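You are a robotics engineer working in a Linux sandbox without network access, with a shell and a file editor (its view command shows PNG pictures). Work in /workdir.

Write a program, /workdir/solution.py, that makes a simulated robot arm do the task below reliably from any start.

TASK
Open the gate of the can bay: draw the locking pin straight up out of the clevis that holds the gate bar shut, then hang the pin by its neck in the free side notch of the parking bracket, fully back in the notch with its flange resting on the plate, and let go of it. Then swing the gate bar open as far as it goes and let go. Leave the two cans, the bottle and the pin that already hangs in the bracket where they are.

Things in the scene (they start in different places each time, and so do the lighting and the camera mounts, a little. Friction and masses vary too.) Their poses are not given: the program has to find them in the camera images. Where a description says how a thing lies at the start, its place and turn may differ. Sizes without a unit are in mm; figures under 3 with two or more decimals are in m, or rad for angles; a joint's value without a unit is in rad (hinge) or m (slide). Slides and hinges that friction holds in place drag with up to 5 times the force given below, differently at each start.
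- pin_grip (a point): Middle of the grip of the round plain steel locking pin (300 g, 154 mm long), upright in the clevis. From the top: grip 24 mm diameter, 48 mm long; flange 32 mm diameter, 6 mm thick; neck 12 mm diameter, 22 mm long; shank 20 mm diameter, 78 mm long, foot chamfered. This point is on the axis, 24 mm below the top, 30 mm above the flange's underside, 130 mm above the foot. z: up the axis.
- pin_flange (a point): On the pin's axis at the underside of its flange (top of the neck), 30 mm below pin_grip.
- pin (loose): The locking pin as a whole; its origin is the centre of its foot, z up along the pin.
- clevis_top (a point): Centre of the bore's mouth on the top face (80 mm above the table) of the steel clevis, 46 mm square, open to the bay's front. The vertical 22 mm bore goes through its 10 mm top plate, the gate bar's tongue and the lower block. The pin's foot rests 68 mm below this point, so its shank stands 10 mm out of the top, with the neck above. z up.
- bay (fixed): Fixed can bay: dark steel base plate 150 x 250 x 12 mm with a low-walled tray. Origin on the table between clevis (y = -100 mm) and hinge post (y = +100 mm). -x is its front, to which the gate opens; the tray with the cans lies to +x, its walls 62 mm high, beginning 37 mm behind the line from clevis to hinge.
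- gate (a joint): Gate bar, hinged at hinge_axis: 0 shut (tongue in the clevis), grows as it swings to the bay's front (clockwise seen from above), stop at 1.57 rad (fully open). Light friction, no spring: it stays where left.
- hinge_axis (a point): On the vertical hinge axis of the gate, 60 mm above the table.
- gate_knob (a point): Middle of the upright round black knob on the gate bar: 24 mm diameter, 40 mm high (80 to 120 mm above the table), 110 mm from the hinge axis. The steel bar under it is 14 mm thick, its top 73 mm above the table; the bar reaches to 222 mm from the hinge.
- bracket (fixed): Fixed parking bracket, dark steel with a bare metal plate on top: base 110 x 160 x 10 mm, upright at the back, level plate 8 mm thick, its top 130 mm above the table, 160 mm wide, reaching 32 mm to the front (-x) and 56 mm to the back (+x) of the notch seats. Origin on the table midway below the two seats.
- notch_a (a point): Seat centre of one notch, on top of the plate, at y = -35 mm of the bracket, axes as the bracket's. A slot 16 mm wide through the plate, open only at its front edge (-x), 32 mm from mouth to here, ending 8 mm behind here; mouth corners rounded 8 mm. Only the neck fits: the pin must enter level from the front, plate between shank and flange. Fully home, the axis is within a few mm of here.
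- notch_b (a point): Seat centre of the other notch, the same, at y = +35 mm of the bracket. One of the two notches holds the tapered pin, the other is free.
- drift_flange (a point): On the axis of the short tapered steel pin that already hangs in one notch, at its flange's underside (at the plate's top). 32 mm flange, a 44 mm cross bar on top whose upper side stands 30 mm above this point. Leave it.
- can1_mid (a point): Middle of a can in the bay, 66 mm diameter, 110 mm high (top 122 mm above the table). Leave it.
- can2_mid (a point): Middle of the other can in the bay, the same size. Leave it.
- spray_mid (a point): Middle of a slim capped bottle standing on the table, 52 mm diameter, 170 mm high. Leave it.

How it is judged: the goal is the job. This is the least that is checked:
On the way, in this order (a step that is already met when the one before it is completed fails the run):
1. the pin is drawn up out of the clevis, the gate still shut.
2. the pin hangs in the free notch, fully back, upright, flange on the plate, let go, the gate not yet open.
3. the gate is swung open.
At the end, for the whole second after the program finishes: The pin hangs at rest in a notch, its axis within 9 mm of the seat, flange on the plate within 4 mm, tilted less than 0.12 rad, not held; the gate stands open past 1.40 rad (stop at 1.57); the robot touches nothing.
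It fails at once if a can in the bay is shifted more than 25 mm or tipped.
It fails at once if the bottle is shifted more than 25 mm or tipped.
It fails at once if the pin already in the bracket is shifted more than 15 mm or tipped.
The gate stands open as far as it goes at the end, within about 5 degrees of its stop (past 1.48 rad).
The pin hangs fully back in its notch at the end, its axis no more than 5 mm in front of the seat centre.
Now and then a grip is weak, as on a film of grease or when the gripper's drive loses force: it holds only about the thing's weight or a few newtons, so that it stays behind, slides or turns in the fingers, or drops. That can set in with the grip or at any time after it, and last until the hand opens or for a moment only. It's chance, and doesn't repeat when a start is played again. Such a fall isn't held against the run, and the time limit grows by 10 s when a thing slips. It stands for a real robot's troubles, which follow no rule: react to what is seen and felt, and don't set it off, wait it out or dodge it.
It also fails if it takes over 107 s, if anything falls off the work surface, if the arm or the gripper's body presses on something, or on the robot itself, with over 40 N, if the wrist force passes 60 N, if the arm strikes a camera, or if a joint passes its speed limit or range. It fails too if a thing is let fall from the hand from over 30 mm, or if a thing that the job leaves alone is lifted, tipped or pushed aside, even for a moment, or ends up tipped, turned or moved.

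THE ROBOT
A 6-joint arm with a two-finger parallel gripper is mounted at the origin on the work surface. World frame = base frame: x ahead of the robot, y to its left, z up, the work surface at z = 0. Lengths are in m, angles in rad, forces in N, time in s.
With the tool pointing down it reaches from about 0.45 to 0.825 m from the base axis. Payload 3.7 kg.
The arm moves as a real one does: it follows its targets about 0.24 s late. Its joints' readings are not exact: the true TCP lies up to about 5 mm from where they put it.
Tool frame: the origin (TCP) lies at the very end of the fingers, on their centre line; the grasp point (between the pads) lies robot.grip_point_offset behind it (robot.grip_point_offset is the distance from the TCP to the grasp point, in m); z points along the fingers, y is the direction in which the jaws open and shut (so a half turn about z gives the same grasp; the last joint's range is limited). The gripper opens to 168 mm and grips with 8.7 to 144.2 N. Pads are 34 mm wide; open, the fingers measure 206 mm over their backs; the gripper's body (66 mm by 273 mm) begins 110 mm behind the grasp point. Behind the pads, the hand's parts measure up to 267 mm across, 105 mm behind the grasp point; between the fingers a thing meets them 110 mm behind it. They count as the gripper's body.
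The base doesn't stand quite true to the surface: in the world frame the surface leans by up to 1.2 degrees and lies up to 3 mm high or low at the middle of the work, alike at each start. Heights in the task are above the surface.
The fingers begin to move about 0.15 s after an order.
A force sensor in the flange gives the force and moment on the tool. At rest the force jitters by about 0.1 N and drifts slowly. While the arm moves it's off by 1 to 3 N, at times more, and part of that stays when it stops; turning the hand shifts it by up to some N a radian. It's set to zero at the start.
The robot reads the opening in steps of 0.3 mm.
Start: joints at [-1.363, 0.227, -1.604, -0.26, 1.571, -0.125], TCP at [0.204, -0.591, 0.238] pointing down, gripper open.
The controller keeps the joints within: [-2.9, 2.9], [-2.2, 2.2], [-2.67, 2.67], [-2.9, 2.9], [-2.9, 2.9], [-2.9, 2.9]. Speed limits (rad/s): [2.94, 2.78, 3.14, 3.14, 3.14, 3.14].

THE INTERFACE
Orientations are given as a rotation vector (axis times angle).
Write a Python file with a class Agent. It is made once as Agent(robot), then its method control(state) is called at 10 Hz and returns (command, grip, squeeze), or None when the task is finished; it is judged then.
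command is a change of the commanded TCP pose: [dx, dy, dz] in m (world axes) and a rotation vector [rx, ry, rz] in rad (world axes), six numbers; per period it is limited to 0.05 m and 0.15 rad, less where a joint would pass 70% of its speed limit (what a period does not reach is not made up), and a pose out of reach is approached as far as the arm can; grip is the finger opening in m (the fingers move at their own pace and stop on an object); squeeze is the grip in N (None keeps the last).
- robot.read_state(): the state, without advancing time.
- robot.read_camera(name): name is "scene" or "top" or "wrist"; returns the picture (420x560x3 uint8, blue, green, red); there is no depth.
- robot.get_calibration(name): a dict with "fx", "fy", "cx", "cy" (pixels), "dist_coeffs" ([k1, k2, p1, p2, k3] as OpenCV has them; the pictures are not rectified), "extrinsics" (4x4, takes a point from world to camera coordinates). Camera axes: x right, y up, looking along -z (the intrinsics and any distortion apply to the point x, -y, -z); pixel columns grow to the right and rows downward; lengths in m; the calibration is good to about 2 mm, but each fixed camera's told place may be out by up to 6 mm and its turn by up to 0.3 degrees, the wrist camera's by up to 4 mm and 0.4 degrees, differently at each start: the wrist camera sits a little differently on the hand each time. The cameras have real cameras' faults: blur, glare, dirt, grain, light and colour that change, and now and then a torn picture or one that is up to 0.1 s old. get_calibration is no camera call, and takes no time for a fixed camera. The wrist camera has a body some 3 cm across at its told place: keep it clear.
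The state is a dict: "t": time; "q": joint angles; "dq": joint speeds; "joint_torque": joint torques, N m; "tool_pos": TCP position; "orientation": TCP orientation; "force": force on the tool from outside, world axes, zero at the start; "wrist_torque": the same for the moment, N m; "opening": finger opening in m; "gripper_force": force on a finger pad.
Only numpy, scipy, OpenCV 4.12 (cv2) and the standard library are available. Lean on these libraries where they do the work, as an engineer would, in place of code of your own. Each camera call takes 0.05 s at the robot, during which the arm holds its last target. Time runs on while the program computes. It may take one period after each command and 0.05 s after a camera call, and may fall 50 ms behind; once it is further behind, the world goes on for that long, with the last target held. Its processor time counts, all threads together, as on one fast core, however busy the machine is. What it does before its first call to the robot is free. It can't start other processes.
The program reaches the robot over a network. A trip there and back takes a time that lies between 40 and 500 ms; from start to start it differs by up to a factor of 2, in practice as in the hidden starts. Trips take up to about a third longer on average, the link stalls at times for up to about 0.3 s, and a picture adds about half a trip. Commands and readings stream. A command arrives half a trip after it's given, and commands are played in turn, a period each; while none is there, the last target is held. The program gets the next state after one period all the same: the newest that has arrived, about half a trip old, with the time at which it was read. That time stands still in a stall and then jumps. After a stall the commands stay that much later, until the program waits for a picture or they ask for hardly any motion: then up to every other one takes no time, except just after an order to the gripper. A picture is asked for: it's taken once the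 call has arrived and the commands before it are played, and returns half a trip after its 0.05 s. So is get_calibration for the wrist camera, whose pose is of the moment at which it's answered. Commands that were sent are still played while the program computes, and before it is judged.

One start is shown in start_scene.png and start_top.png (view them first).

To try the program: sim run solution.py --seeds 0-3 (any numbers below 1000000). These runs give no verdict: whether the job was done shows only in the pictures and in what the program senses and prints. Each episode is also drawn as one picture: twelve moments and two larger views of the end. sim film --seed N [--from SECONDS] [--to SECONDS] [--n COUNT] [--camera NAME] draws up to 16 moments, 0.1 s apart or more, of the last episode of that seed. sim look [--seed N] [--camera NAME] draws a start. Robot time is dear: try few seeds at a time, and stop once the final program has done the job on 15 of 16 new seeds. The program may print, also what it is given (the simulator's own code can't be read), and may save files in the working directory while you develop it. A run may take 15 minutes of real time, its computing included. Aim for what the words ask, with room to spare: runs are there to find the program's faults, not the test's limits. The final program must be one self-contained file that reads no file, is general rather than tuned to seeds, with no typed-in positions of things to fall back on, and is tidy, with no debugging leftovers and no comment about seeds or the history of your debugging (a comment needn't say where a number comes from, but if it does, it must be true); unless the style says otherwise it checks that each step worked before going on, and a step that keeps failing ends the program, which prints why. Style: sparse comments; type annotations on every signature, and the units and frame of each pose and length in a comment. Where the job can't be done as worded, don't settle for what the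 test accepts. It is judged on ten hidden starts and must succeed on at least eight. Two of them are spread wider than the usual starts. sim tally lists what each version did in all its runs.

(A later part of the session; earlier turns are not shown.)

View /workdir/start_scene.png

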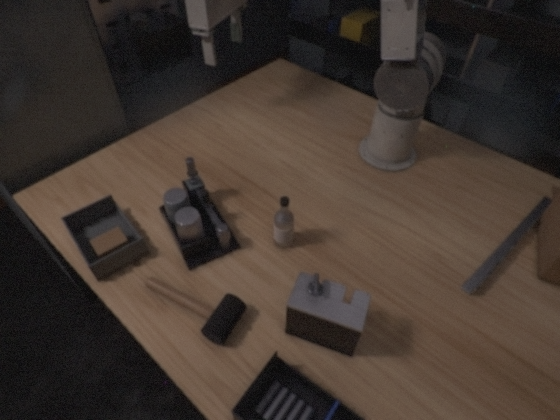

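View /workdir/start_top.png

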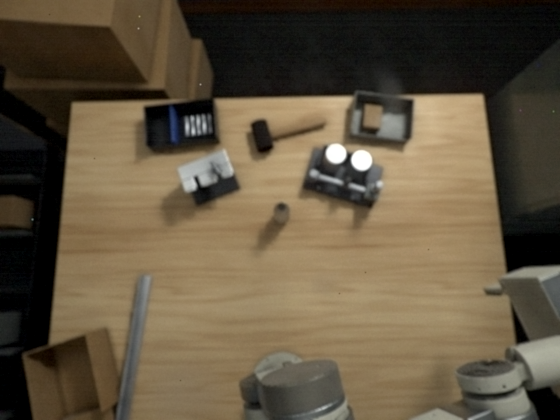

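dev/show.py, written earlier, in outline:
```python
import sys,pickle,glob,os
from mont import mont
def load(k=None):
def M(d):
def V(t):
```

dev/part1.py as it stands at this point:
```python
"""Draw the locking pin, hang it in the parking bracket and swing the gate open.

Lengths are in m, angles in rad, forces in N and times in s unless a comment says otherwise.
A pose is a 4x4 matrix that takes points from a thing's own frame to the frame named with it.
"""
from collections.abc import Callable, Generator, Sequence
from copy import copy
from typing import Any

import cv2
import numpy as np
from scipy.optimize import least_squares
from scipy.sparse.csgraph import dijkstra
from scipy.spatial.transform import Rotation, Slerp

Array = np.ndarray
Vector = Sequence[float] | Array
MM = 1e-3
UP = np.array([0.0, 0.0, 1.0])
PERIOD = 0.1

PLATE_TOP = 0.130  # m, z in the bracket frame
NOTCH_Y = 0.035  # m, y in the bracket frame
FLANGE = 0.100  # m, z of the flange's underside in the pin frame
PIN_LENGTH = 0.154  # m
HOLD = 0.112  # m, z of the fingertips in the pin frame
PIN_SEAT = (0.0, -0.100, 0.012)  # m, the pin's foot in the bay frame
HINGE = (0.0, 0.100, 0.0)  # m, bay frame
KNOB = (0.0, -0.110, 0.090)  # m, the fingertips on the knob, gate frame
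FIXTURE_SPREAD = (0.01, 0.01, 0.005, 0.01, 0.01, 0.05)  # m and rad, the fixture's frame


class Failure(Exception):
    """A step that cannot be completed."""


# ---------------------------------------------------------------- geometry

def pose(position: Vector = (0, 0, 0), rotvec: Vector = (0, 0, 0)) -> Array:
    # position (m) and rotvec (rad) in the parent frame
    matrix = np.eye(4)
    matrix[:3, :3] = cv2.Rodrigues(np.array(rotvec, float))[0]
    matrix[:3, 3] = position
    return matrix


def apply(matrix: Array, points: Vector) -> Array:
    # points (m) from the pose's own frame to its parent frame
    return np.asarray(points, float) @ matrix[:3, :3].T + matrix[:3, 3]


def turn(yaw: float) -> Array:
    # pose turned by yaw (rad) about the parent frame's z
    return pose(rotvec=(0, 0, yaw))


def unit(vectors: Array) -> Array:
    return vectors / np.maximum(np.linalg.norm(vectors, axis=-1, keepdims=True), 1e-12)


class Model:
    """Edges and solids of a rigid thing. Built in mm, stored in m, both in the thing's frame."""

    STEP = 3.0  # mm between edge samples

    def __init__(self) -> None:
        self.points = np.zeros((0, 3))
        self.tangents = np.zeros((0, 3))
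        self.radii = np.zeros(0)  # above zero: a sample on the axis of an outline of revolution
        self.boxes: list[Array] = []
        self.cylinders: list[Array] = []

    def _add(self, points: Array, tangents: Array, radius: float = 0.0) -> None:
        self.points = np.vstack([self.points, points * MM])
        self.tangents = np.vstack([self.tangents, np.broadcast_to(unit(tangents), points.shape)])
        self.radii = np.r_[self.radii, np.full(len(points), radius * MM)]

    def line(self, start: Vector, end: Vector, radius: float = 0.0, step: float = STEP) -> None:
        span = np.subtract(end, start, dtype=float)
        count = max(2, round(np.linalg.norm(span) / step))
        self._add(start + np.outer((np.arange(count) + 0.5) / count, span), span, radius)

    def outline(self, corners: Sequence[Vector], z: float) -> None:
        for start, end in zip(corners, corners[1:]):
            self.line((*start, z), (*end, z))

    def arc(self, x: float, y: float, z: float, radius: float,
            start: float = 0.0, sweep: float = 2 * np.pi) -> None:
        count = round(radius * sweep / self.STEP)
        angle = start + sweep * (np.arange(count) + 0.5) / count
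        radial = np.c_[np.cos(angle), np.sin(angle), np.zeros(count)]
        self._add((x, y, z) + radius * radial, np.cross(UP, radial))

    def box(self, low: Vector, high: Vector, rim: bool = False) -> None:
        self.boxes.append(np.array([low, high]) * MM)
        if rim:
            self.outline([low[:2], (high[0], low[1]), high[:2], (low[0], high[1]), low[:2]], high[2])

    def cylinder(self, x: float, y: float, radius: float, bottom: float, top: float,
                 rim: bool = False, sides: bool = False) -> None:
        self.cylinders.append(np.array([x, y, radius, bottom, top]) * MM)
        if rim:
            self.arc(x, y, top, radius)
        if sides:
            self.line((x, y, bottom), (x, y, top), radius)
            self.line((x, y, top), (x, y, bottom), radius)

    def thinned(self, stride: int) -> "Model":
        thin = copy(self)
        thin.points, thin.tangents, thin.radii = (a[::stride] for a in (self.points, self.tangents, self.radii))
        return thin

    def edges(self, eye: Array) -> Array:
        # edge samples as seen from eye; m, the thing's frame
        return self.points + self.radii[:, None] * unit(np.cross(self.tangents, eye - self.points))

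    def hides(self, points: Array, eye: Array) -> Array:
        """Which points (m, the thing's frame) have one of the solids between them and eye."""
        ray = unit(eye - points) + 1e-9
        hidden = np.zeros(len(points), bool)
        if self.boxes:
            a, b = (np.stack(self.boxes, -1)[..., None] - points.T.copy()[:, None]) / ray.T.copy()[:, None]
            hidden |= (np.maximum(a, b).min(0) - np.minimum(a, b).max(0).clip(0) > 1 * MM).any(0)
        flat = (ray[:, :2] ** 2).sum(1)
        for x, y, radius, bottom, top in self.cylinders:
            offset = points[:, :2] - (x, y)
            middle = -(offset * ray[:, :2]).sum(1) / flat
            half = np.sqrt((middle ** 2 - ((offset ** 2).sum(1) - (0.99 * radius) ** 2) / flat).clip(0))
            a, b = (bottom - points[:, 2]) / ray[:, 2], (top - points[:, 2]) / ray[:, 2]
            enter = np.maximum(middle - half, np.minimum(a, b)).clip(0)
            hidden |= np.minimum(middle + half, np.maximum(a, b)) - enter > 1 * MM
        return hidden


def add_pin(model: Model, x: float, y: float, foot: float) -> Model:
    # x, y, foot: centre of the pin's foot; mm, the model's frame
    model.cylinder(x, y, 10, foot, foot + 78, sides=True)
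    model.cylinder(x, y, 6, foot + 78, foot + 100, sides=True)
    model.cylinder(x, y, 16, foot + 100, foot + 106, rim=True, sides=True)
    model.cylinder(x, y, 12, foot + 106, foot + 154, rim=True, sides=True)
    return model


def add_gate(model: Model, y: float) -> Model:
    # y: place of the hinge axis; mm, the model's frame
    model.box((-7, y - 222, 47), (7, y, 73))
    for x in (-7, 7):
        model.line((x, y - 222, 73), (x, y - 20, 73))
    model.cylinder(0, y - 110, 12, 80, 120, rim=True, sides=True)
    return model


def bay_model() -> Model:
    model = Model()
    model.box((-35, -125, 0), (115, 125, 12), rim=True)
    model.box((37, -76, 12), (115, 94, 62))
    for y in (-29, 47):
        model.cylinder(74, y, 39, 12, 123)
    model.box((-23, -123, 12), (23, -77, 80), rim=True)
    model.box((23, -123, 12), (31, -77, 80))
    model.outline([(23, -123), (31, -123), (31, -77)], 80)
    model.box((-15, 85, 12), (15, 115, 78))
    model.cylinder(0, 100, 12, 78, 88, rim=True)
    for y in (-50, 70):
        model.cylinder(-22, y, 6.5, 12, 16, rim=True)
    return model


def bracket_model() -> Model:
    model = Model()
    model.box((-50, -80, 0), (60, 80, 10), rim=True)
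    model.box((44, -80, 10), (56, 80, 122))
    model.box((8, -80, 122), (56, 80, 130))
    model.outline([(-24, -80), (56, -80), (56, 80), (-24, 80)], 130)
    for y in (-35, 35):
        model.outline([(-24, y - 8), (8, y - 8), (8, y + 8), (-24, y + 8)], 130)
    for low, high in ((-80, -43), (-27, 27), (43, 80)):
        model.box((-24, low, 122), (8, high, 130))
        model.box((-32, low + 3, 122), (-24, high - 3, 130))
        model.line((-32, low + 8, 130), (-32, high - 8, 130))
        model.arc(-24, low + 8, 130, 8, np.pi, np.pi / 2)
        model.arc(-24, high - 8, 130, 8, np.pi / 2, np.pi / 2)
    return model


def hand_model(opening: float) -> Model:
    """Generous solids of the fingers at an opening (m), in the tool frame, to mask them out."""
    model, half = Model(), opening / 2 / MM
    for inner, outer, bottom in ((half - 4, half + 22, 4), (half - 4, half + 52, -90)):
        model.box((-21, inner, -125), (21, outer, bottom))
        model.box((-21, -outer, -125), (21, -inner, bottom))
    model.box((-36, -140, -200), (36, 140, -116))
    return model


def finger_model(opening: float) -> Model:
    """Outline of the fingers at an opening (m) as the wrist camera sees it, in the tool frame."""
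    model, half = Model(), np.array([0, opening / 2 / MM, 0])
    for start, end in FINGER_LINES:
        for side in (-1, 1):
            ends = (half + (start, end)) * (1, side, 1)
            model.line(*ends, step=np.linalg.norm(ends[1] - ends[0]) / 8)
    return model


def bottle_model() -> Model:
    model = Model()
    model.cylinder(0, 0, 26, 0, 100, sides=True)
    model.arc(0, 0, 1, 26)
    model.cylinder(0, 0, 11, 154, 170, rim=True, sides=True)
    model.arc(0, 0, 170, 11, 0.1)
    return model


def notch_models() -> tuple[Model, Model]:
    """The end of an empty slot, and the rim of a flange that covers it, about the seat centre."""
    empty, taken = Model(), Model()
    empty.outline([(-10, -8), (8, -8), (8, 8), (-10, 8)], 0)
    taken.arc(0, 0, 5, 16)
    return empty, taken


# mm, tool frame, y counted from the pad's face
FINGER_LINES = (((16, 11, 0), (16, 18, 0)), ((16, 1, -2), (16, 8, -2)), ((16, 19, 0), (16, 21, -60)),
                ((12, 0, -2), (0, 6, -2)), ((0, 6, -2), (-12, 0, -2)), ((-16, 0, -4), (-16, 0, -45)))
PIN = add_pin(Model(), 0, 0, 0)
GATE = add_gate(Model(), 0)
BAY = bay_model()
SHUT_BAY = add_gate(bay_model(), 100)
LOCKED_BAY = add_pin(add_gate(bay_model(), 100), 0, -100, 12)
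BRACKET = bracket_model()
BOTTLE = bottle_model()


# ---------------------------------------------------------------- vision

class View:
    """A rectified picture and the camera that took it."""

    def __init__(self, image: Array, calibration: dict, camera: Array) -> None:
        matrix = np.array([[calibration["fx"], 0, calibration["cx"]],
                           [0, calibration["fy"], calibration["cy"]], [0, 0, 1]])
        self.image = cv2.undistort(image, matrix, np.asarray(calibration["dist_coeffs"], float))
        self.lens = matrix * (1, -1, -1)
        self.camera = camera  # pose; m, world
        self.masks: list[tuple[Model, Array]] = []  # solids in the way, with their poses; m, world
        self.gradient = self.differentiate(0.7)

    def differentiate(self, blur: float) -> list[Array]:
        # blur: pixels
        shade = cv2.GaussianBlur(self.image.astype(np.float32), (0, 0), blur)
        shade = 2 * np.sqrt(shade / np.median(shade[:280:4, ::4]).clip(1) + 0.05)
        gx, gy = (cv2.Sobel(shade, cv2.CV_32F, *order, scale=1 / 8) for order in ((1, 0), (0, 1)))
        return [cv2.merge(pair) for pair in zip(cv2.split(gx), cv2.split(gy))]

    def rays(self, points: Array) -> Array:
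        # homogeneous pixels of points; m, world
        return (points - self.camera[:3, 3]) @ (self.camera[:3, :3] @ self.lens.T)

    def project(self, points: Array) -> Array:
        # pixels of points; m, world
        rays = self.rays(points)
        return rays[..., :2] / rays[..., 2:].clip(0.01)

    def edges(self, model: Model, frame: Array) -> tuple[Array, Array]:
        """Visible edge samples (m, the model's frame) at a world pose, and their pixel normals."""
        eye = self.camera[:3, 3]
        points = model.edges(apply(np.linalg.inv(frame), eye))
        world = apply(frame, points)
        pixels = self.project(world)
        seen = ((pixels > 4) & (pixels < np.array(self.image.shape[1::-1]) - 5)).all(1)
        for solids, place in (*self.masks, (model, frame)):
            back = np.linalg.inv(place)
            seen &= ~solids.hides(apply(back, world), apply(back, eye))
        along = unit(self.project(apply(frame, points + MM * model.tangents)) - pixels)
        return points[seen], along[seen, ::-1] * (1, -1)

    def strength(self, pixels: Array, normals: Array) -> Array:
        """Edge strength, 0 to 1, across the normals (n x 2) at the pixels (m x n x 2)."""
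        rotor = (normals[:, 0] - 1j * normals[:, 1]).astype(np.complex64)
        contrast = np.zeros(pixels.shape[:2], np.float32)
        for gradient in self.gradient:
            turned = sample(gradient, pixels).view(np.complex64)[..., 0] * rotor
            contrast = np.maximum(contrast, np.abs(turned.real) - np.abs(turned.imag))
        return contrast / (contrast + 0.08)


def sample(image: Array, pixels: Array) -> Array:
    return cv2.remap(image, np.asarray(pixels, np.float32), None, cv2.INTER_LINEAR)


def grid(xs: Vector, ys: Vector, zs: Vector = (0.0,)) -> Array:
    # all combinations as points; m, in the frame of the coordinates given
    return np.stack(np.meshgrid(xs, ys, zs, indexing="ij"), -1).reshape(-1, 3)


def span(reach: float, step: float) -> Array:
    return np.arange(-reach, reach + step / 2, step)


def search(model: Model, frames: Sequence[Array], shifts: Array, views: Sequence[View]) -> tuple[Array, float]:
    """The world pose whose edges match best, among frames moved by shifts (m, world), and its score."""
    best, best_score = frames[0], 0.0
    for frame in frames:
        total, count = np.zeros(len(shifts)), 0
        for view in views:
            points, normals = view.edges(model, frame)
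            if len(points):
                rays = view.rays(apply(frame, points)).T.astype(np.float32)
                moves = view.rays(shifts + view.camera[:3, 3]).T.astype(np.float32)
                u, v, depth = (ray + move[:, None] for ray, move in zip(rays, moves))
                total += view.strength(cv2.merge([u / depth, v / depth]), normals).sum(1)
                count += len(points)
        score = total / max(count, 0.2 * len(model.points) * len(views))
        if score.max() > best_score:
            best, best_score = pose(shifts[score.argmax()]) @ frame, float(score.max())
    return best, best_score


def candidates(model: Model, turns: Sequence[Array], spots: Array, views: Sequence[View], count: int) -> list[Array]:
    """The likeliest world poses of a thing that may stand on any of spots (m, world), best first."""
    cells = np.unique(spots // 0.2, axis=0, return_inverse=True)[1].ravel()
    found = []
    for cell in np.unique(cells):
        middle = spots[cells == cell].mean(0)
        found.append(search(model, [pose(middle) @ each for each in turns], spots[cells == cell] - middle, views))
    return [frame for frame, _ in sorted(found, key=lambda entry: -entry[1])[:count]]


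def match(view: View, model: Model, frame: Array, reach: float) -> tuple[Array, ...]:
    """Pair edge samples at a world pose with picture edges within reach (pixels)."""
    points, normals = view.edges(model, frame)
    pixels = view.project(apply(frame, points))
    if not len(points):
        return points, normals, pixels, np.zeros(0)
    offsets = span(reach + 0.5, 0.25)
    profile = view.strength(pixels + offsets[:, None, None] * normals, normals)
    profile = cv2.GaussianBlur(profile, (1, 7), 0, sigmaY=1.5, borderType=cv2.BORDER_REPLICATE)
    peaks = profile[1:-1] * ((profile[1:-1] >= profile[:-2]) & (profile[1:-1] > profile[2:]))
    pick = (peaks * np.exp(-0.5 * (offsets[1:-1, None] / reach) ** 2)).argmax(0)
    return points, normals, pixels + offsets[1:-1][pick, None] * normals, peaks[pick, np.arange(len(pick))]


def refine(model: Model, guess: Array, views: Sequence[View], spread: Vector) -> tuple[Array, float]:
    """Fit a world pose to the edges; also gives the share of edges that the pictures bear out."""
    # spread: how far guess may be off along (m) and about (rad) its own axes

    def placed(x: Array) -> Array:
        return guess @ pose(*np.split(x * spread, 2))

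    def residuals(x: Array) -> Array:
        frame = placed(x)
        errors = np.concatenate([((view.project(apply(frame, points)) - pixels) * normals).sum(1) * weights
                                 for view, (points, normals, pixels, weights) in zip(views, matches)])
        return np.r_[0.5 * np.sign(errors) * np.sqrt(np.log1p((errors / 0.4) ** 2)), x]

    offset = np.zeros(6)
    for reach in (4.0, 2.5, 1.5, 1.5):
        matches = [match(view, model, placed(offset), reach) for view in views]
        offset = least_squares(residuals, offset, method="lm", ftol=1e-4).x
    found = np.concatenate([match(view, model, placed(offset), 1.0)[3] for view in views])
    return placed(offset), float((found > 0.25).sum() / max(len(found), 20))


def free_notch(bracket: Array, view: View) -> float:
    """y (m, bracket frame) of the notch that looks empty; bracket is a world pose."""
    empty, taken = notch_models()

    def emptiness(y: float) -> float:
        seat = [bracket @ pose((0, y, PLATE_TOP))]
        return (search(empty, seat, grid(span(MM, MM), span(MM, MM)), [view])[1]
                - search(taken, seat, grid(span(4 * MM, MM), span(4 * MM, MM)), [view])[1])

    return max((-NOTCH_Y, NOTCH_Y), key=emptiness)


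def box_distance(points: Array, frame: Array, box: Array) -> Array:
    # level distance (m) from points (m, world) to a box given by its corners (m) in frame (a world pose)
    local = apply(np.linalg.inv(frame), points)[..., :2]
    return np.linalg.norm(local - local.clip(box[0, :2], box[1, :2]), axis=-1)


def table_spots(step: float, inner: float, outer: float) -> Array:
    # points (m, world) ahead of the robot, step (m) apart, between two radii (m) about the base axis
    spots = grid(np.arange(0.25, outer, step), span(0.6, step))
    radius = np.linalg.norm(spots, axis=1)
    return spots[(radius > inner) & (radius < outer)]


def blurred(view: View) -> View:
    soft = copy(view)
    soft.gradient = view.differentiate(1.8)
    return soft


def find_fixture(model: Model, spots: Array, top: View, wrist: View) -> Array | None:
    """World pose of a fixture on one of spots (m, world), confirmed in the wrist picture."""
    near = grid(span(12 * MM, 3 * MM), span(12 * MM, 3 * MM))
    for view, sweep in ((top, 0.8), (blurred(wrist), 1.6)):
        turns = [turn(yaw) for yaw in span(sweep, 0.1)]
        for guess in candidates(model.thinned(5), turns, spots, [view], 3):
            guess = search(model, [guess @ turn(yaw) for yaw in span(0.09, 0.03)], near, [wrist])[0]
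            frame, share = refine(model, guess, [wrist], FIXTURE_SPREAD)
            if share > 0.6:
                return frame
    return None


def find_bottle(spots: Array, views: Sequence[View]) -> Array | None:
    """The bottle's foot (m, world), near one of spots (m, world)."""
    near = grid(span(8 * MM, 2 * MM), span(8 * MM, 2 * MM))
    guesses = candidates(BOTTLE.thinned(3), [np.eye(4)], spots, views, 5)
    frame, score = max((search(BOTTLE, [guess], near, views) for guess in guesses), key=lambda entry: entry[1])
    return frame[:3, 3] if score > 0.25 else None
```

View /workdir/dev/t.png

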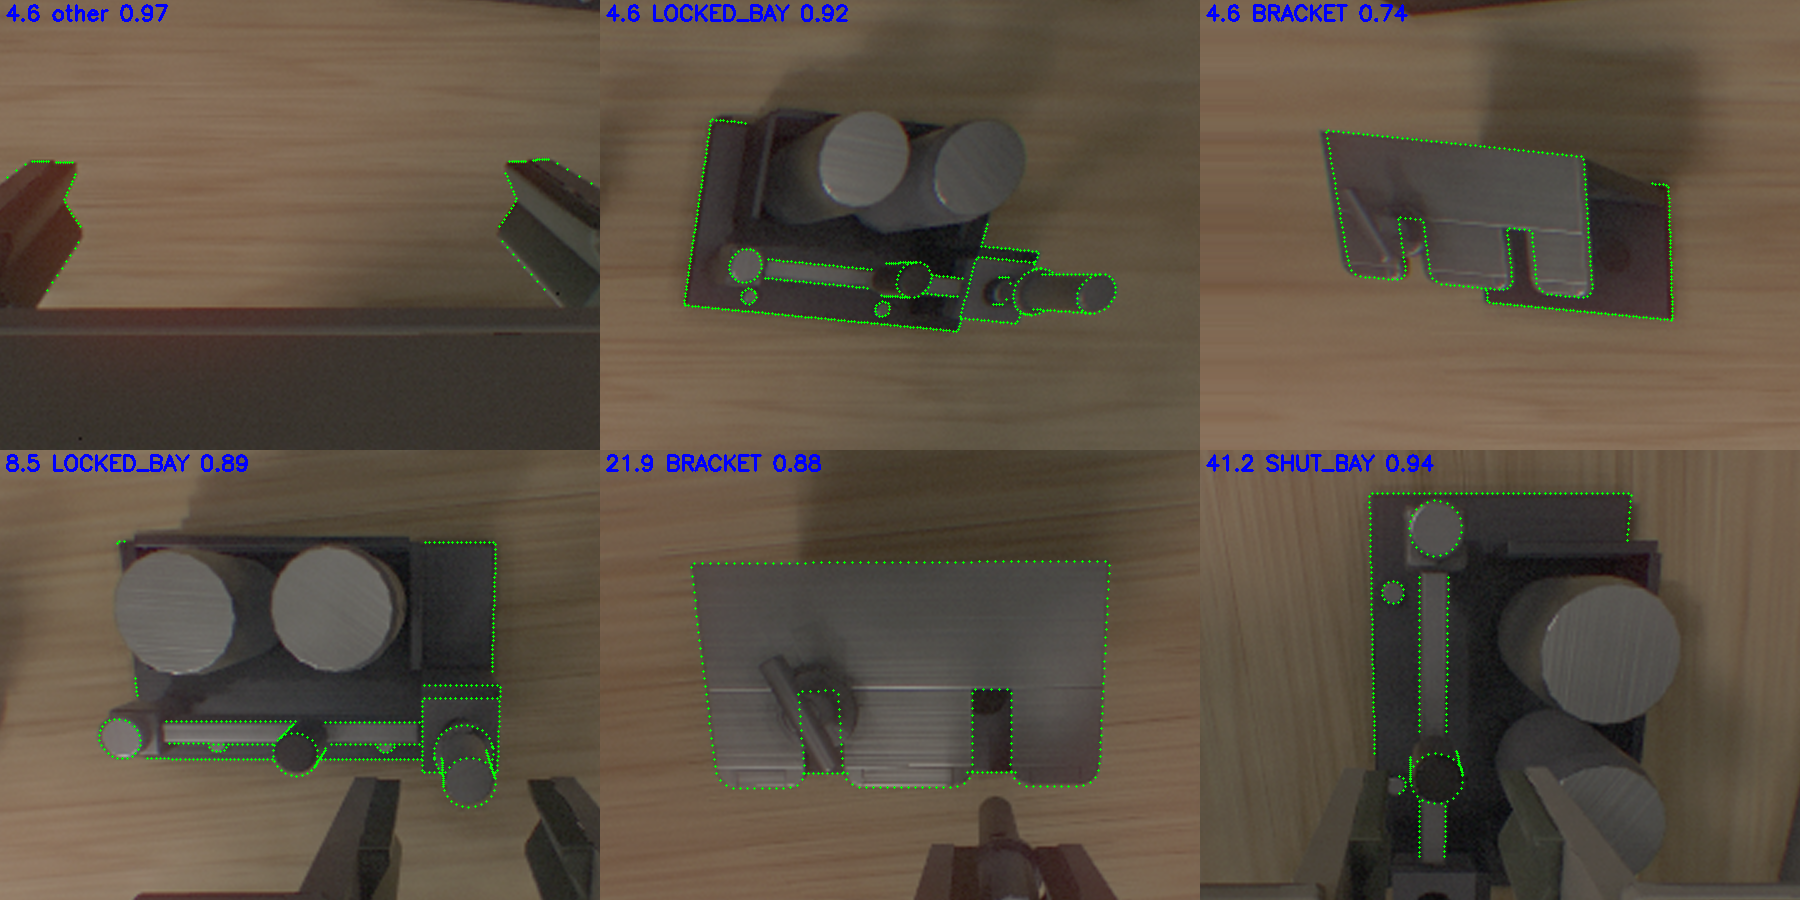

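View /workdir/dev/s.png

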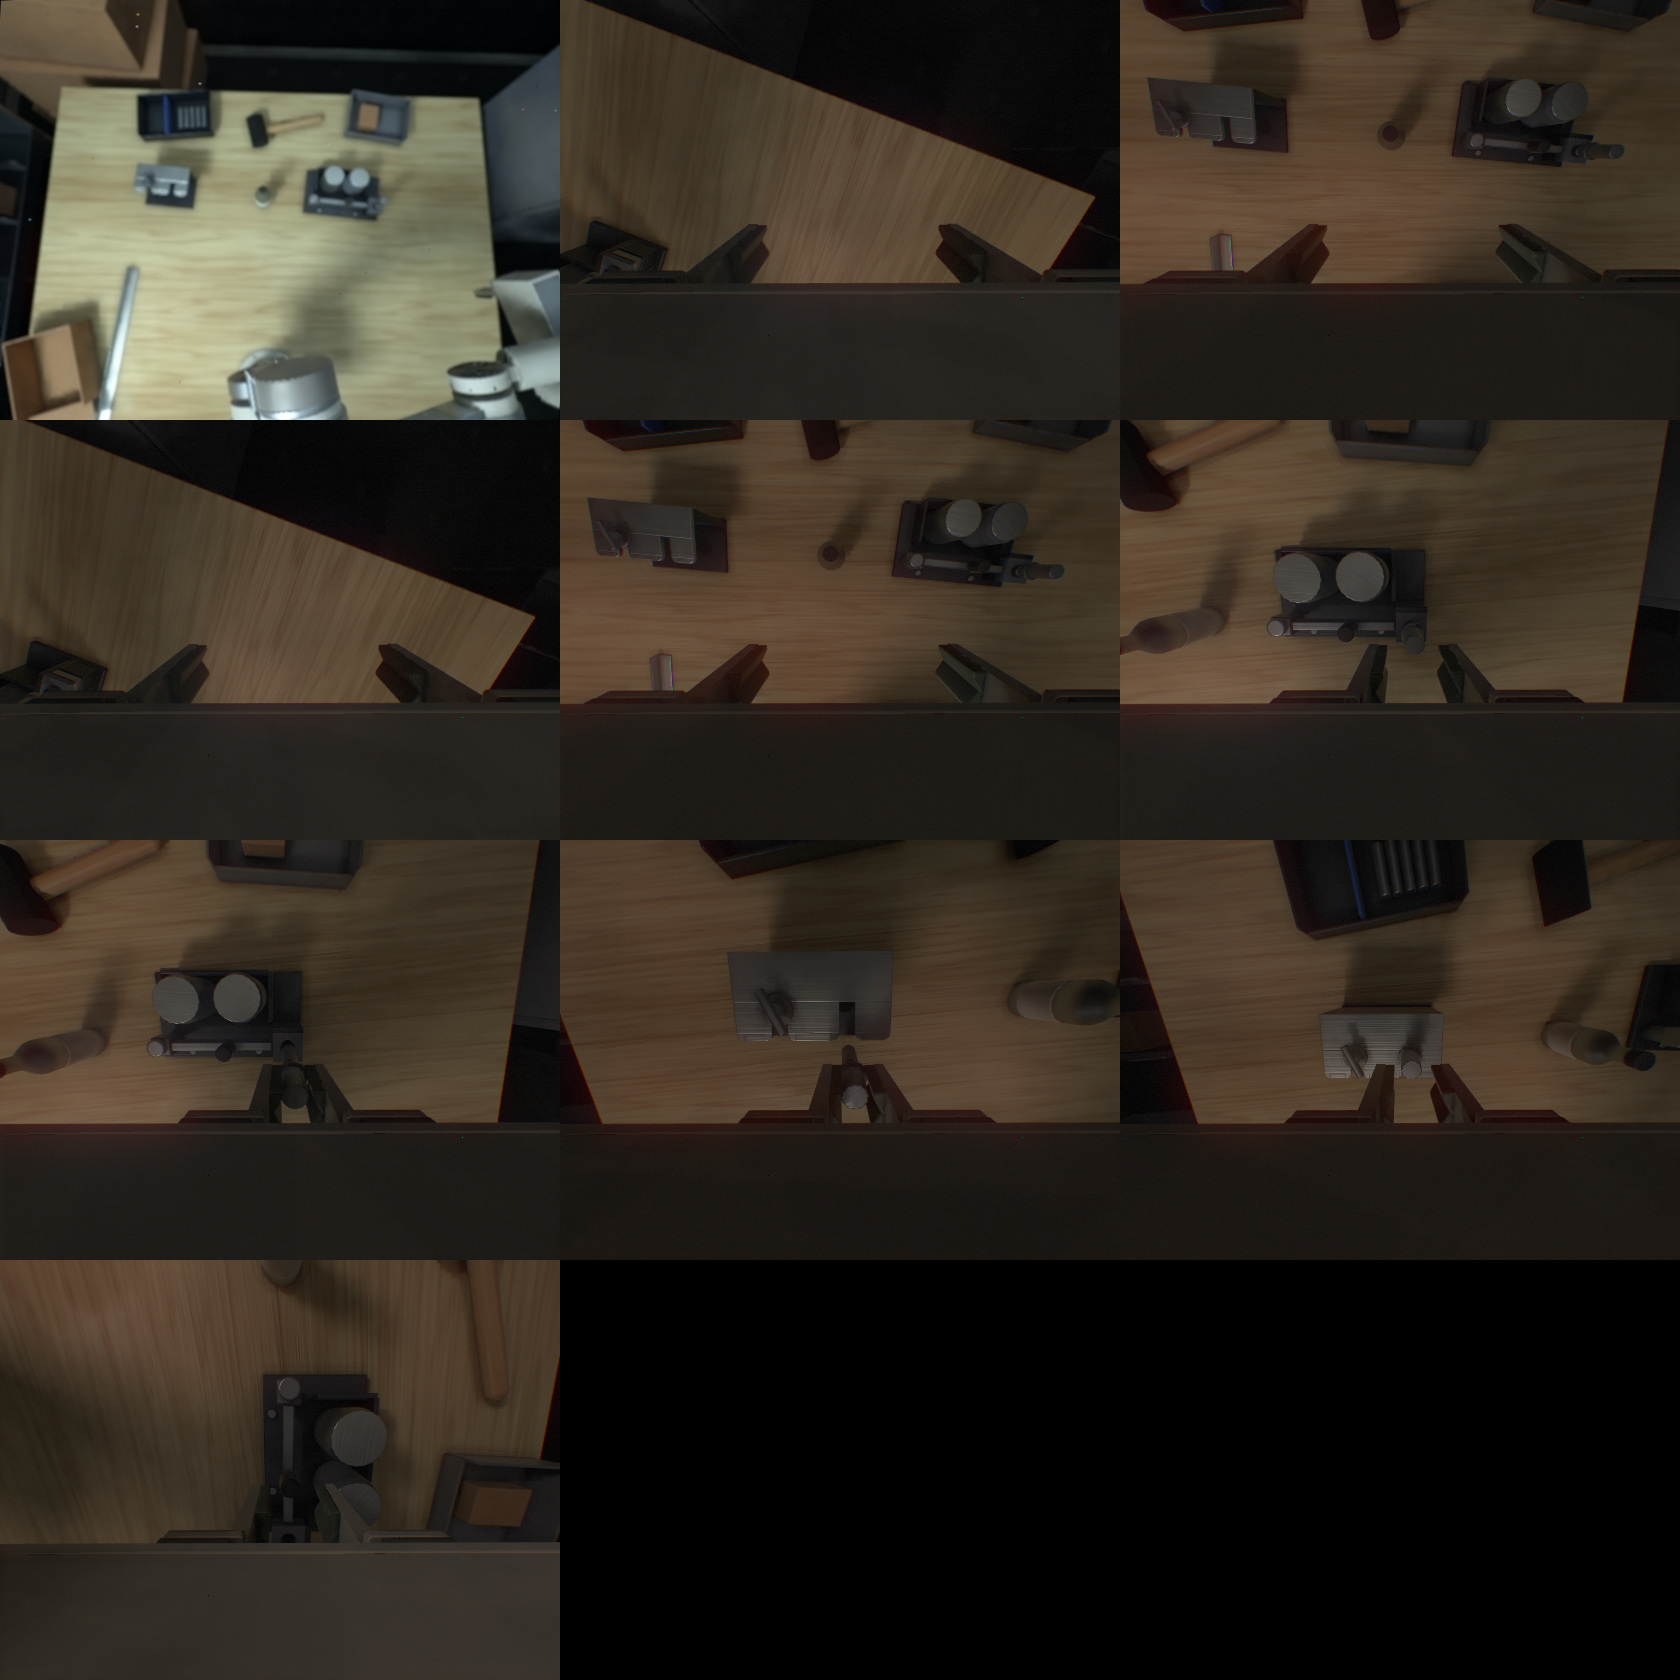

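```bash
cd /workdir/dev; cat > f.py <<'E'
from show import *
D,_=pickle.load(open('d1.pkl','rb'));L=load()
vs=[View(D[i][1],D[i][2],np.linalg.inv(D[i][2]['extrinsics'])) for i in (0,1,2,7,9,10)]
m=Model()
m.cylinder(0,0,26,0,100,sides=True);m.arc(0,0,1,26);m.cylinder(0,0,11,152,170,rim=True,sides=True)
ims=[]
g=grid(span(.012,.001),span(.012,.001))
for v in vs:
    f,s=search(m,[pose((.561,-.007,0))],g,[v]);print(f[:3,3]*1e3,s);ims.append(draw(v,m,f,(560,520),5))
for i in (0,2,8):
    t,im,c,cam=L['views'][i];v=View(im,dict(c,dist_coeffs=np.zeros(5)),cam)
    f,s=search(m,[pose((.585,.03,0))],g*2,[v]);print(f[:3,3]*1e3,s);ims.append(draw(v,m,f,(560,520),5))
cv2.imwrite('t.png',mont(ims,3))
E
python3 f.py
```

View /workdir/dev/t.png

```text
[561.0 -10.0   0.0] 0.315511018037796
[561.0  -9.0   0.0] 0.42604638624560925
[565.0  -5.0   0.0] 0.524573986346905
[562.0  -7.0   0.0] 0.49226727205164295
[564.0  -5.0   0.0] 0.4859602957060843
[565.0  -6.0   0.0] 0.5295752323035038
[591.0  34.0   0.0] 0.30636410380518714
[579.0  30.0   0.0] 0.5306006586828897
[575.0  28.0   0.0] 0.5170578360557556
```

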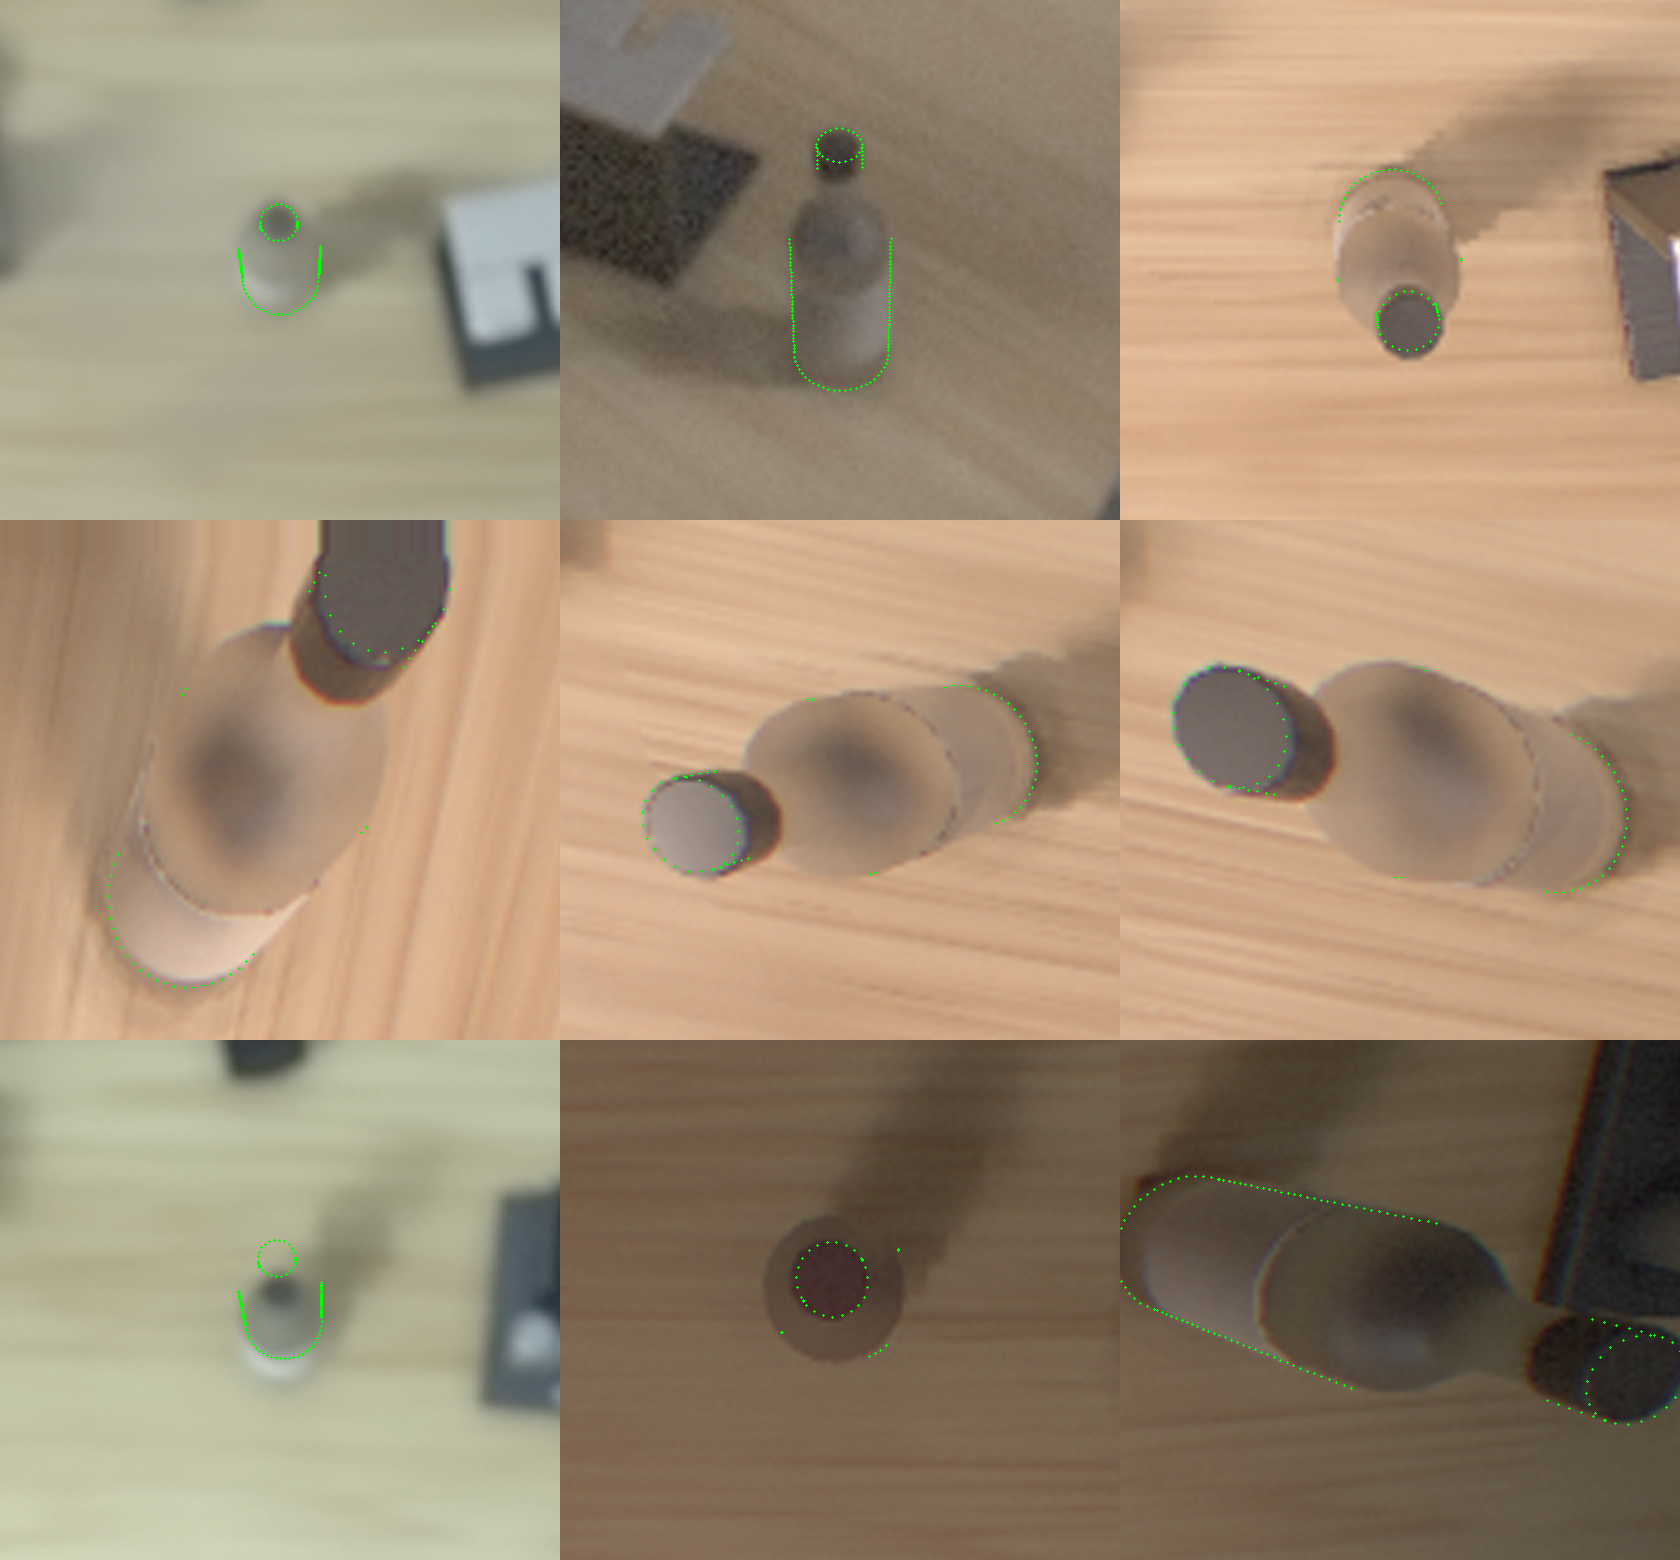

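```bash
cd /workdir/dev; python3 - <<'E'
s=open('part1.py').read()
def rep(a,b):
    global s
    assert a in s,a
    s=s.replace(a,b)
rep('''        return self.points + self.radii[:, None] * unit(np.cross(self.tangents, eye - self.points))
''','''        across, radii = np.cross(self.tangents, eye - self.points), self.radii[:, None]
        sine = (radii / np.linalg.norm(across, axis=1, keepdims=True).clip(1e-9)).clip(0, 1)
        return self.points + radii * (np.sqrt(1 - sine ** 2) * unit(across)
                                      + sine * np.cross(unit(across), self.tangents))

    def distance(self, points: Array) -> Array:
        # m, from points (m, the thing's frame) to the nearest solid
        gaps = [np.linalg.norm(points - points.clip(low, high), axis=-1) for low, high in self.boxes]
        for x, y, radius, bottom, top in self.cylinders:
            level = (np.linalg.norm(points[..., :2] - (x, y), axis=-1) - radius).clip(0)
            gaps.append(np.hypot(level, points[..., 2] - points[..., 2].clip(bottom, top)))
        return np.min(gaps, axis=0)
''')
rep('''start: float = 0.0, sweep: float = 2 * np.pi) -> None:
        count = round(radius * sweep / self.STEP)''','''start: float = 0.0, sweep: float = 2 * np.pi, step: float = STEP) -> None:
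        count = round(radius * sweep / step)''')
rep('''            self.arc(x, y, top, radius)
        if sides:
            self.line((x, y, bottom), (x, y, top), radius)
            self.line((x, y, top), (x, y, bottom), radius)''','''            self.arc(x, y, top, radius, step=2.0)
        if sides:
            self.line((x, y, bottom), (x, y, top), radius, step=5.0)
            self.line((x, y, top), (x, y, bottom), radius, step=5.0)''')
rep('''    model.cylinder(x, y, 10, foot, foot + 78, sides=True)
''','''    model.arc(x, y, foot + 1, 10, step=2.0)
    model.cylinder(x, y, 10, foot + 1, foot + 78, rim=True, sides=True)
''')
rep('''    model.cylinder(0, 0, 11, 154, 170, rim=True, sides=True)
    model.arc(0, 0, 170, 11, 0.1)
''','''    model.cylinder(0, 0, 11.7, 147, 170, rim=True, sides=True)
''')
rep("((half - 4, half + 22, 4), (half - 4, half + 52, -90))","((half, half + 23, 2), (half + 8, half + 52, -90))")
rep("(-21, inner, -125), (21, outer","(-18, inner, -125), (18, outer");rep("(-21, -outer, -125), (21, -inner","(-18, -outer, -125), (18, -inner")
rep("Generous solids of the fingers","Solids of the hand")
s=s[:s.index("def find_bottle")]+'''def cap_contrast(spots: Array, view: View) -> Array:
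    """How much darker than all its surroundings the cap of a bottle on each spot (m, world) would be."""
    shade = np.log(cv2.GaussianBlur(view.image.sum(2, dtype=np.float32), (0, 0), 1.0) + 15)
    centres = view.project(spots + 0.163 * UP)[:, None]
    size = view.lens[0, 0] / view.rays(spots + 0.163 * UP)[:, 2, None, None]
    angles = np.arange(12) * np.pi / 6
    inner, outer = (sample(shade, centres + radius * size * np.c_[np.cos(angles), np.sin(angles)])
                    for radius in (5 * MM, 22 * MM))
    return (np.sort(outer)[:, 2] - inner.mean(1)).clip(0, 0.3) * (inner.min(1) > 0)


def find_bottle(spots: Array, views: Sequence[View]) -> Array | None:
    """The bottle's foot (m, world), on one of spots (m, world)."""
    neighbours = KDTree(spots).query(spots, 9)[1]
    contrast = np.mean([cap_contrast(spots, view)[neighbours].max(1) for view in views], axis=0)
    near, found = grid(span(8 * MM, 2 * MM), span(8 * MM, 2 * MM)), []
    for _ in range(5):
        spot = spots[contrast.argmax()]
        frames, scores = zip(*(search(BOTTLE, [pose(spot)], near, [view]) for view in views))
        found.append((np.mean(frames, axis=0)[:3, 3], np.mean(scores) + contrast.max()))
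        contrast[np.linalg.norm(spots - spot, axis=1) < 0.02] = 0
    foot, score = max(found, key=lambda entry: entry[1])
    return foot if score > 0.42 else None


def gauge(held: Array, tool: Array, view: View) -> Array | None:
    """The pin's pose (m, tool frame) in a hand at tool (m, world): held itself unless it has moved."""
    axes, pivot = tool[:3, :3].T, pose((0, 0, -0.012))
    _, unmoved = search(PIN, [tool @ pivot @ pose(rotvec=(0, tilt, 0)) @ np.linalg.inv(pivot) @ held
                              for tilt in span(0.02, 0.02)], grid(*[span(1.5 * MM, 0.75 * MM)] * 3) @ axes, [view])
    frames = [tool @ pivot @ pose(rotvec=(0, tilt, 0)) @ np.linalg.inv(pivot) @ held @ pose((0, 0, -slide))
              for tilt in span(0.6, 0.05) for slide in (0.005, 0.027)]
    frame, score = search(PIN, frames, grid(span(8 * MM, MM), (0.0,), span(10 * MM, 2 * MM)) @ axes, [view])
    print(round(unmoved, 2), round(score, 2), (np.linalg.inv(tool @ held) @ frame)[[0,2,0], [3,3,2]] * 1e3)
    if unmoved > max(0.2, score - 0.03):
        return held
    frame, share = refine(PIN, frame, [view], (0.004, 0.001, 0.004, 0.003, 0.04, 0))
    return np.linalg.inv(tool) @ frame if share > 0.45 else None
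'''
rep("from scipy.spatial.transform","from scipy.spatial import KDTree\nfrom scipy.spatial.transform")
open('part1.py','w').write(s)
E
cat > f.py <<'E'
from show import *
import time
D,_=pickle.load(open('d1.pkl','rb'));L=load()
vs=[View(D[i][1],D[i][2],np.linalg.inv(D[i][2]['extrinsics'])) for i in (0,1,2)]
t=time.time();print(find_bottle(table_spots(.005,.3,.8),vs)*1e3,time.time()-t)
v=V(L['fits'][4][5][0]);tool=v.masks[0][1];v.masks=[(hand_model(.023),tool)]
held=np.linalg.inv(pose((0,0,HOLD),(np.pi,0,0)));ims=[]
for i in (6,7,8):
  w=View(L['views'][i][1],L['views'][i][2],v.camera);w.masks=v.masks
  for dz in (0,.005,.01):
    t=time.time();h=gauge(held@pose((0,0,dz)),tool,w);print(i,dz,None if h is None else h[:3,3]*1e3,time.time()-t)
  ims.append(draw(w,PIN,tool@held,(560,700),8))
cv2.imwrite('t.png',mont(ims,3))
E
python3 f.py
```

View /workdir/dev/t.png

```text
[564.0  -6.0   0.0] 0.09543895721435547
0.36 0.43 [-80.4   1.5 479.4]
6 0 [-80.4   0.9 110.1] 0.05968666076660156
0.35 0.44 [-33.6  -5.5 295.5]
6 0.005 [-34.8  -0.3 111.5] 0.057389020919799805
0.33 0.45 [-33.2  -9.7 295.5]
6 0.01 [-34.6  -0.4 110.9] 0.05871295928955078
0.6 0.61 [-2.0 -5.0 -0.0]
7 0 [  0.0  -0.0 112.0] 0.04941201210021973
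0.59 0.6 [ -2.0 -11.0  -0.0]
7 0.005 [  0.0  -0.0 107.0] 0.04451489448547363
0.56 0.61 [ -2.0 -15.0  -0.0]
7 0.01 [ -2.8   0.2 116.7] 0.05683112144470215
0.31 0.3 [-45.8 -25.8 342.9]
8 0 [  0.0  -0.0 112.0] 0.04588484764099121
0.32 0.32 [ 2.0  5.0 -0.0]
8 0.005 [  0.0  -0.0 107.0] 0.04447364807128906
0.32 0.33 [ 4.0  5.0 -0.0]
8 0.01 [  0.0  -0.0 102.0] 0.04709601402282715
```

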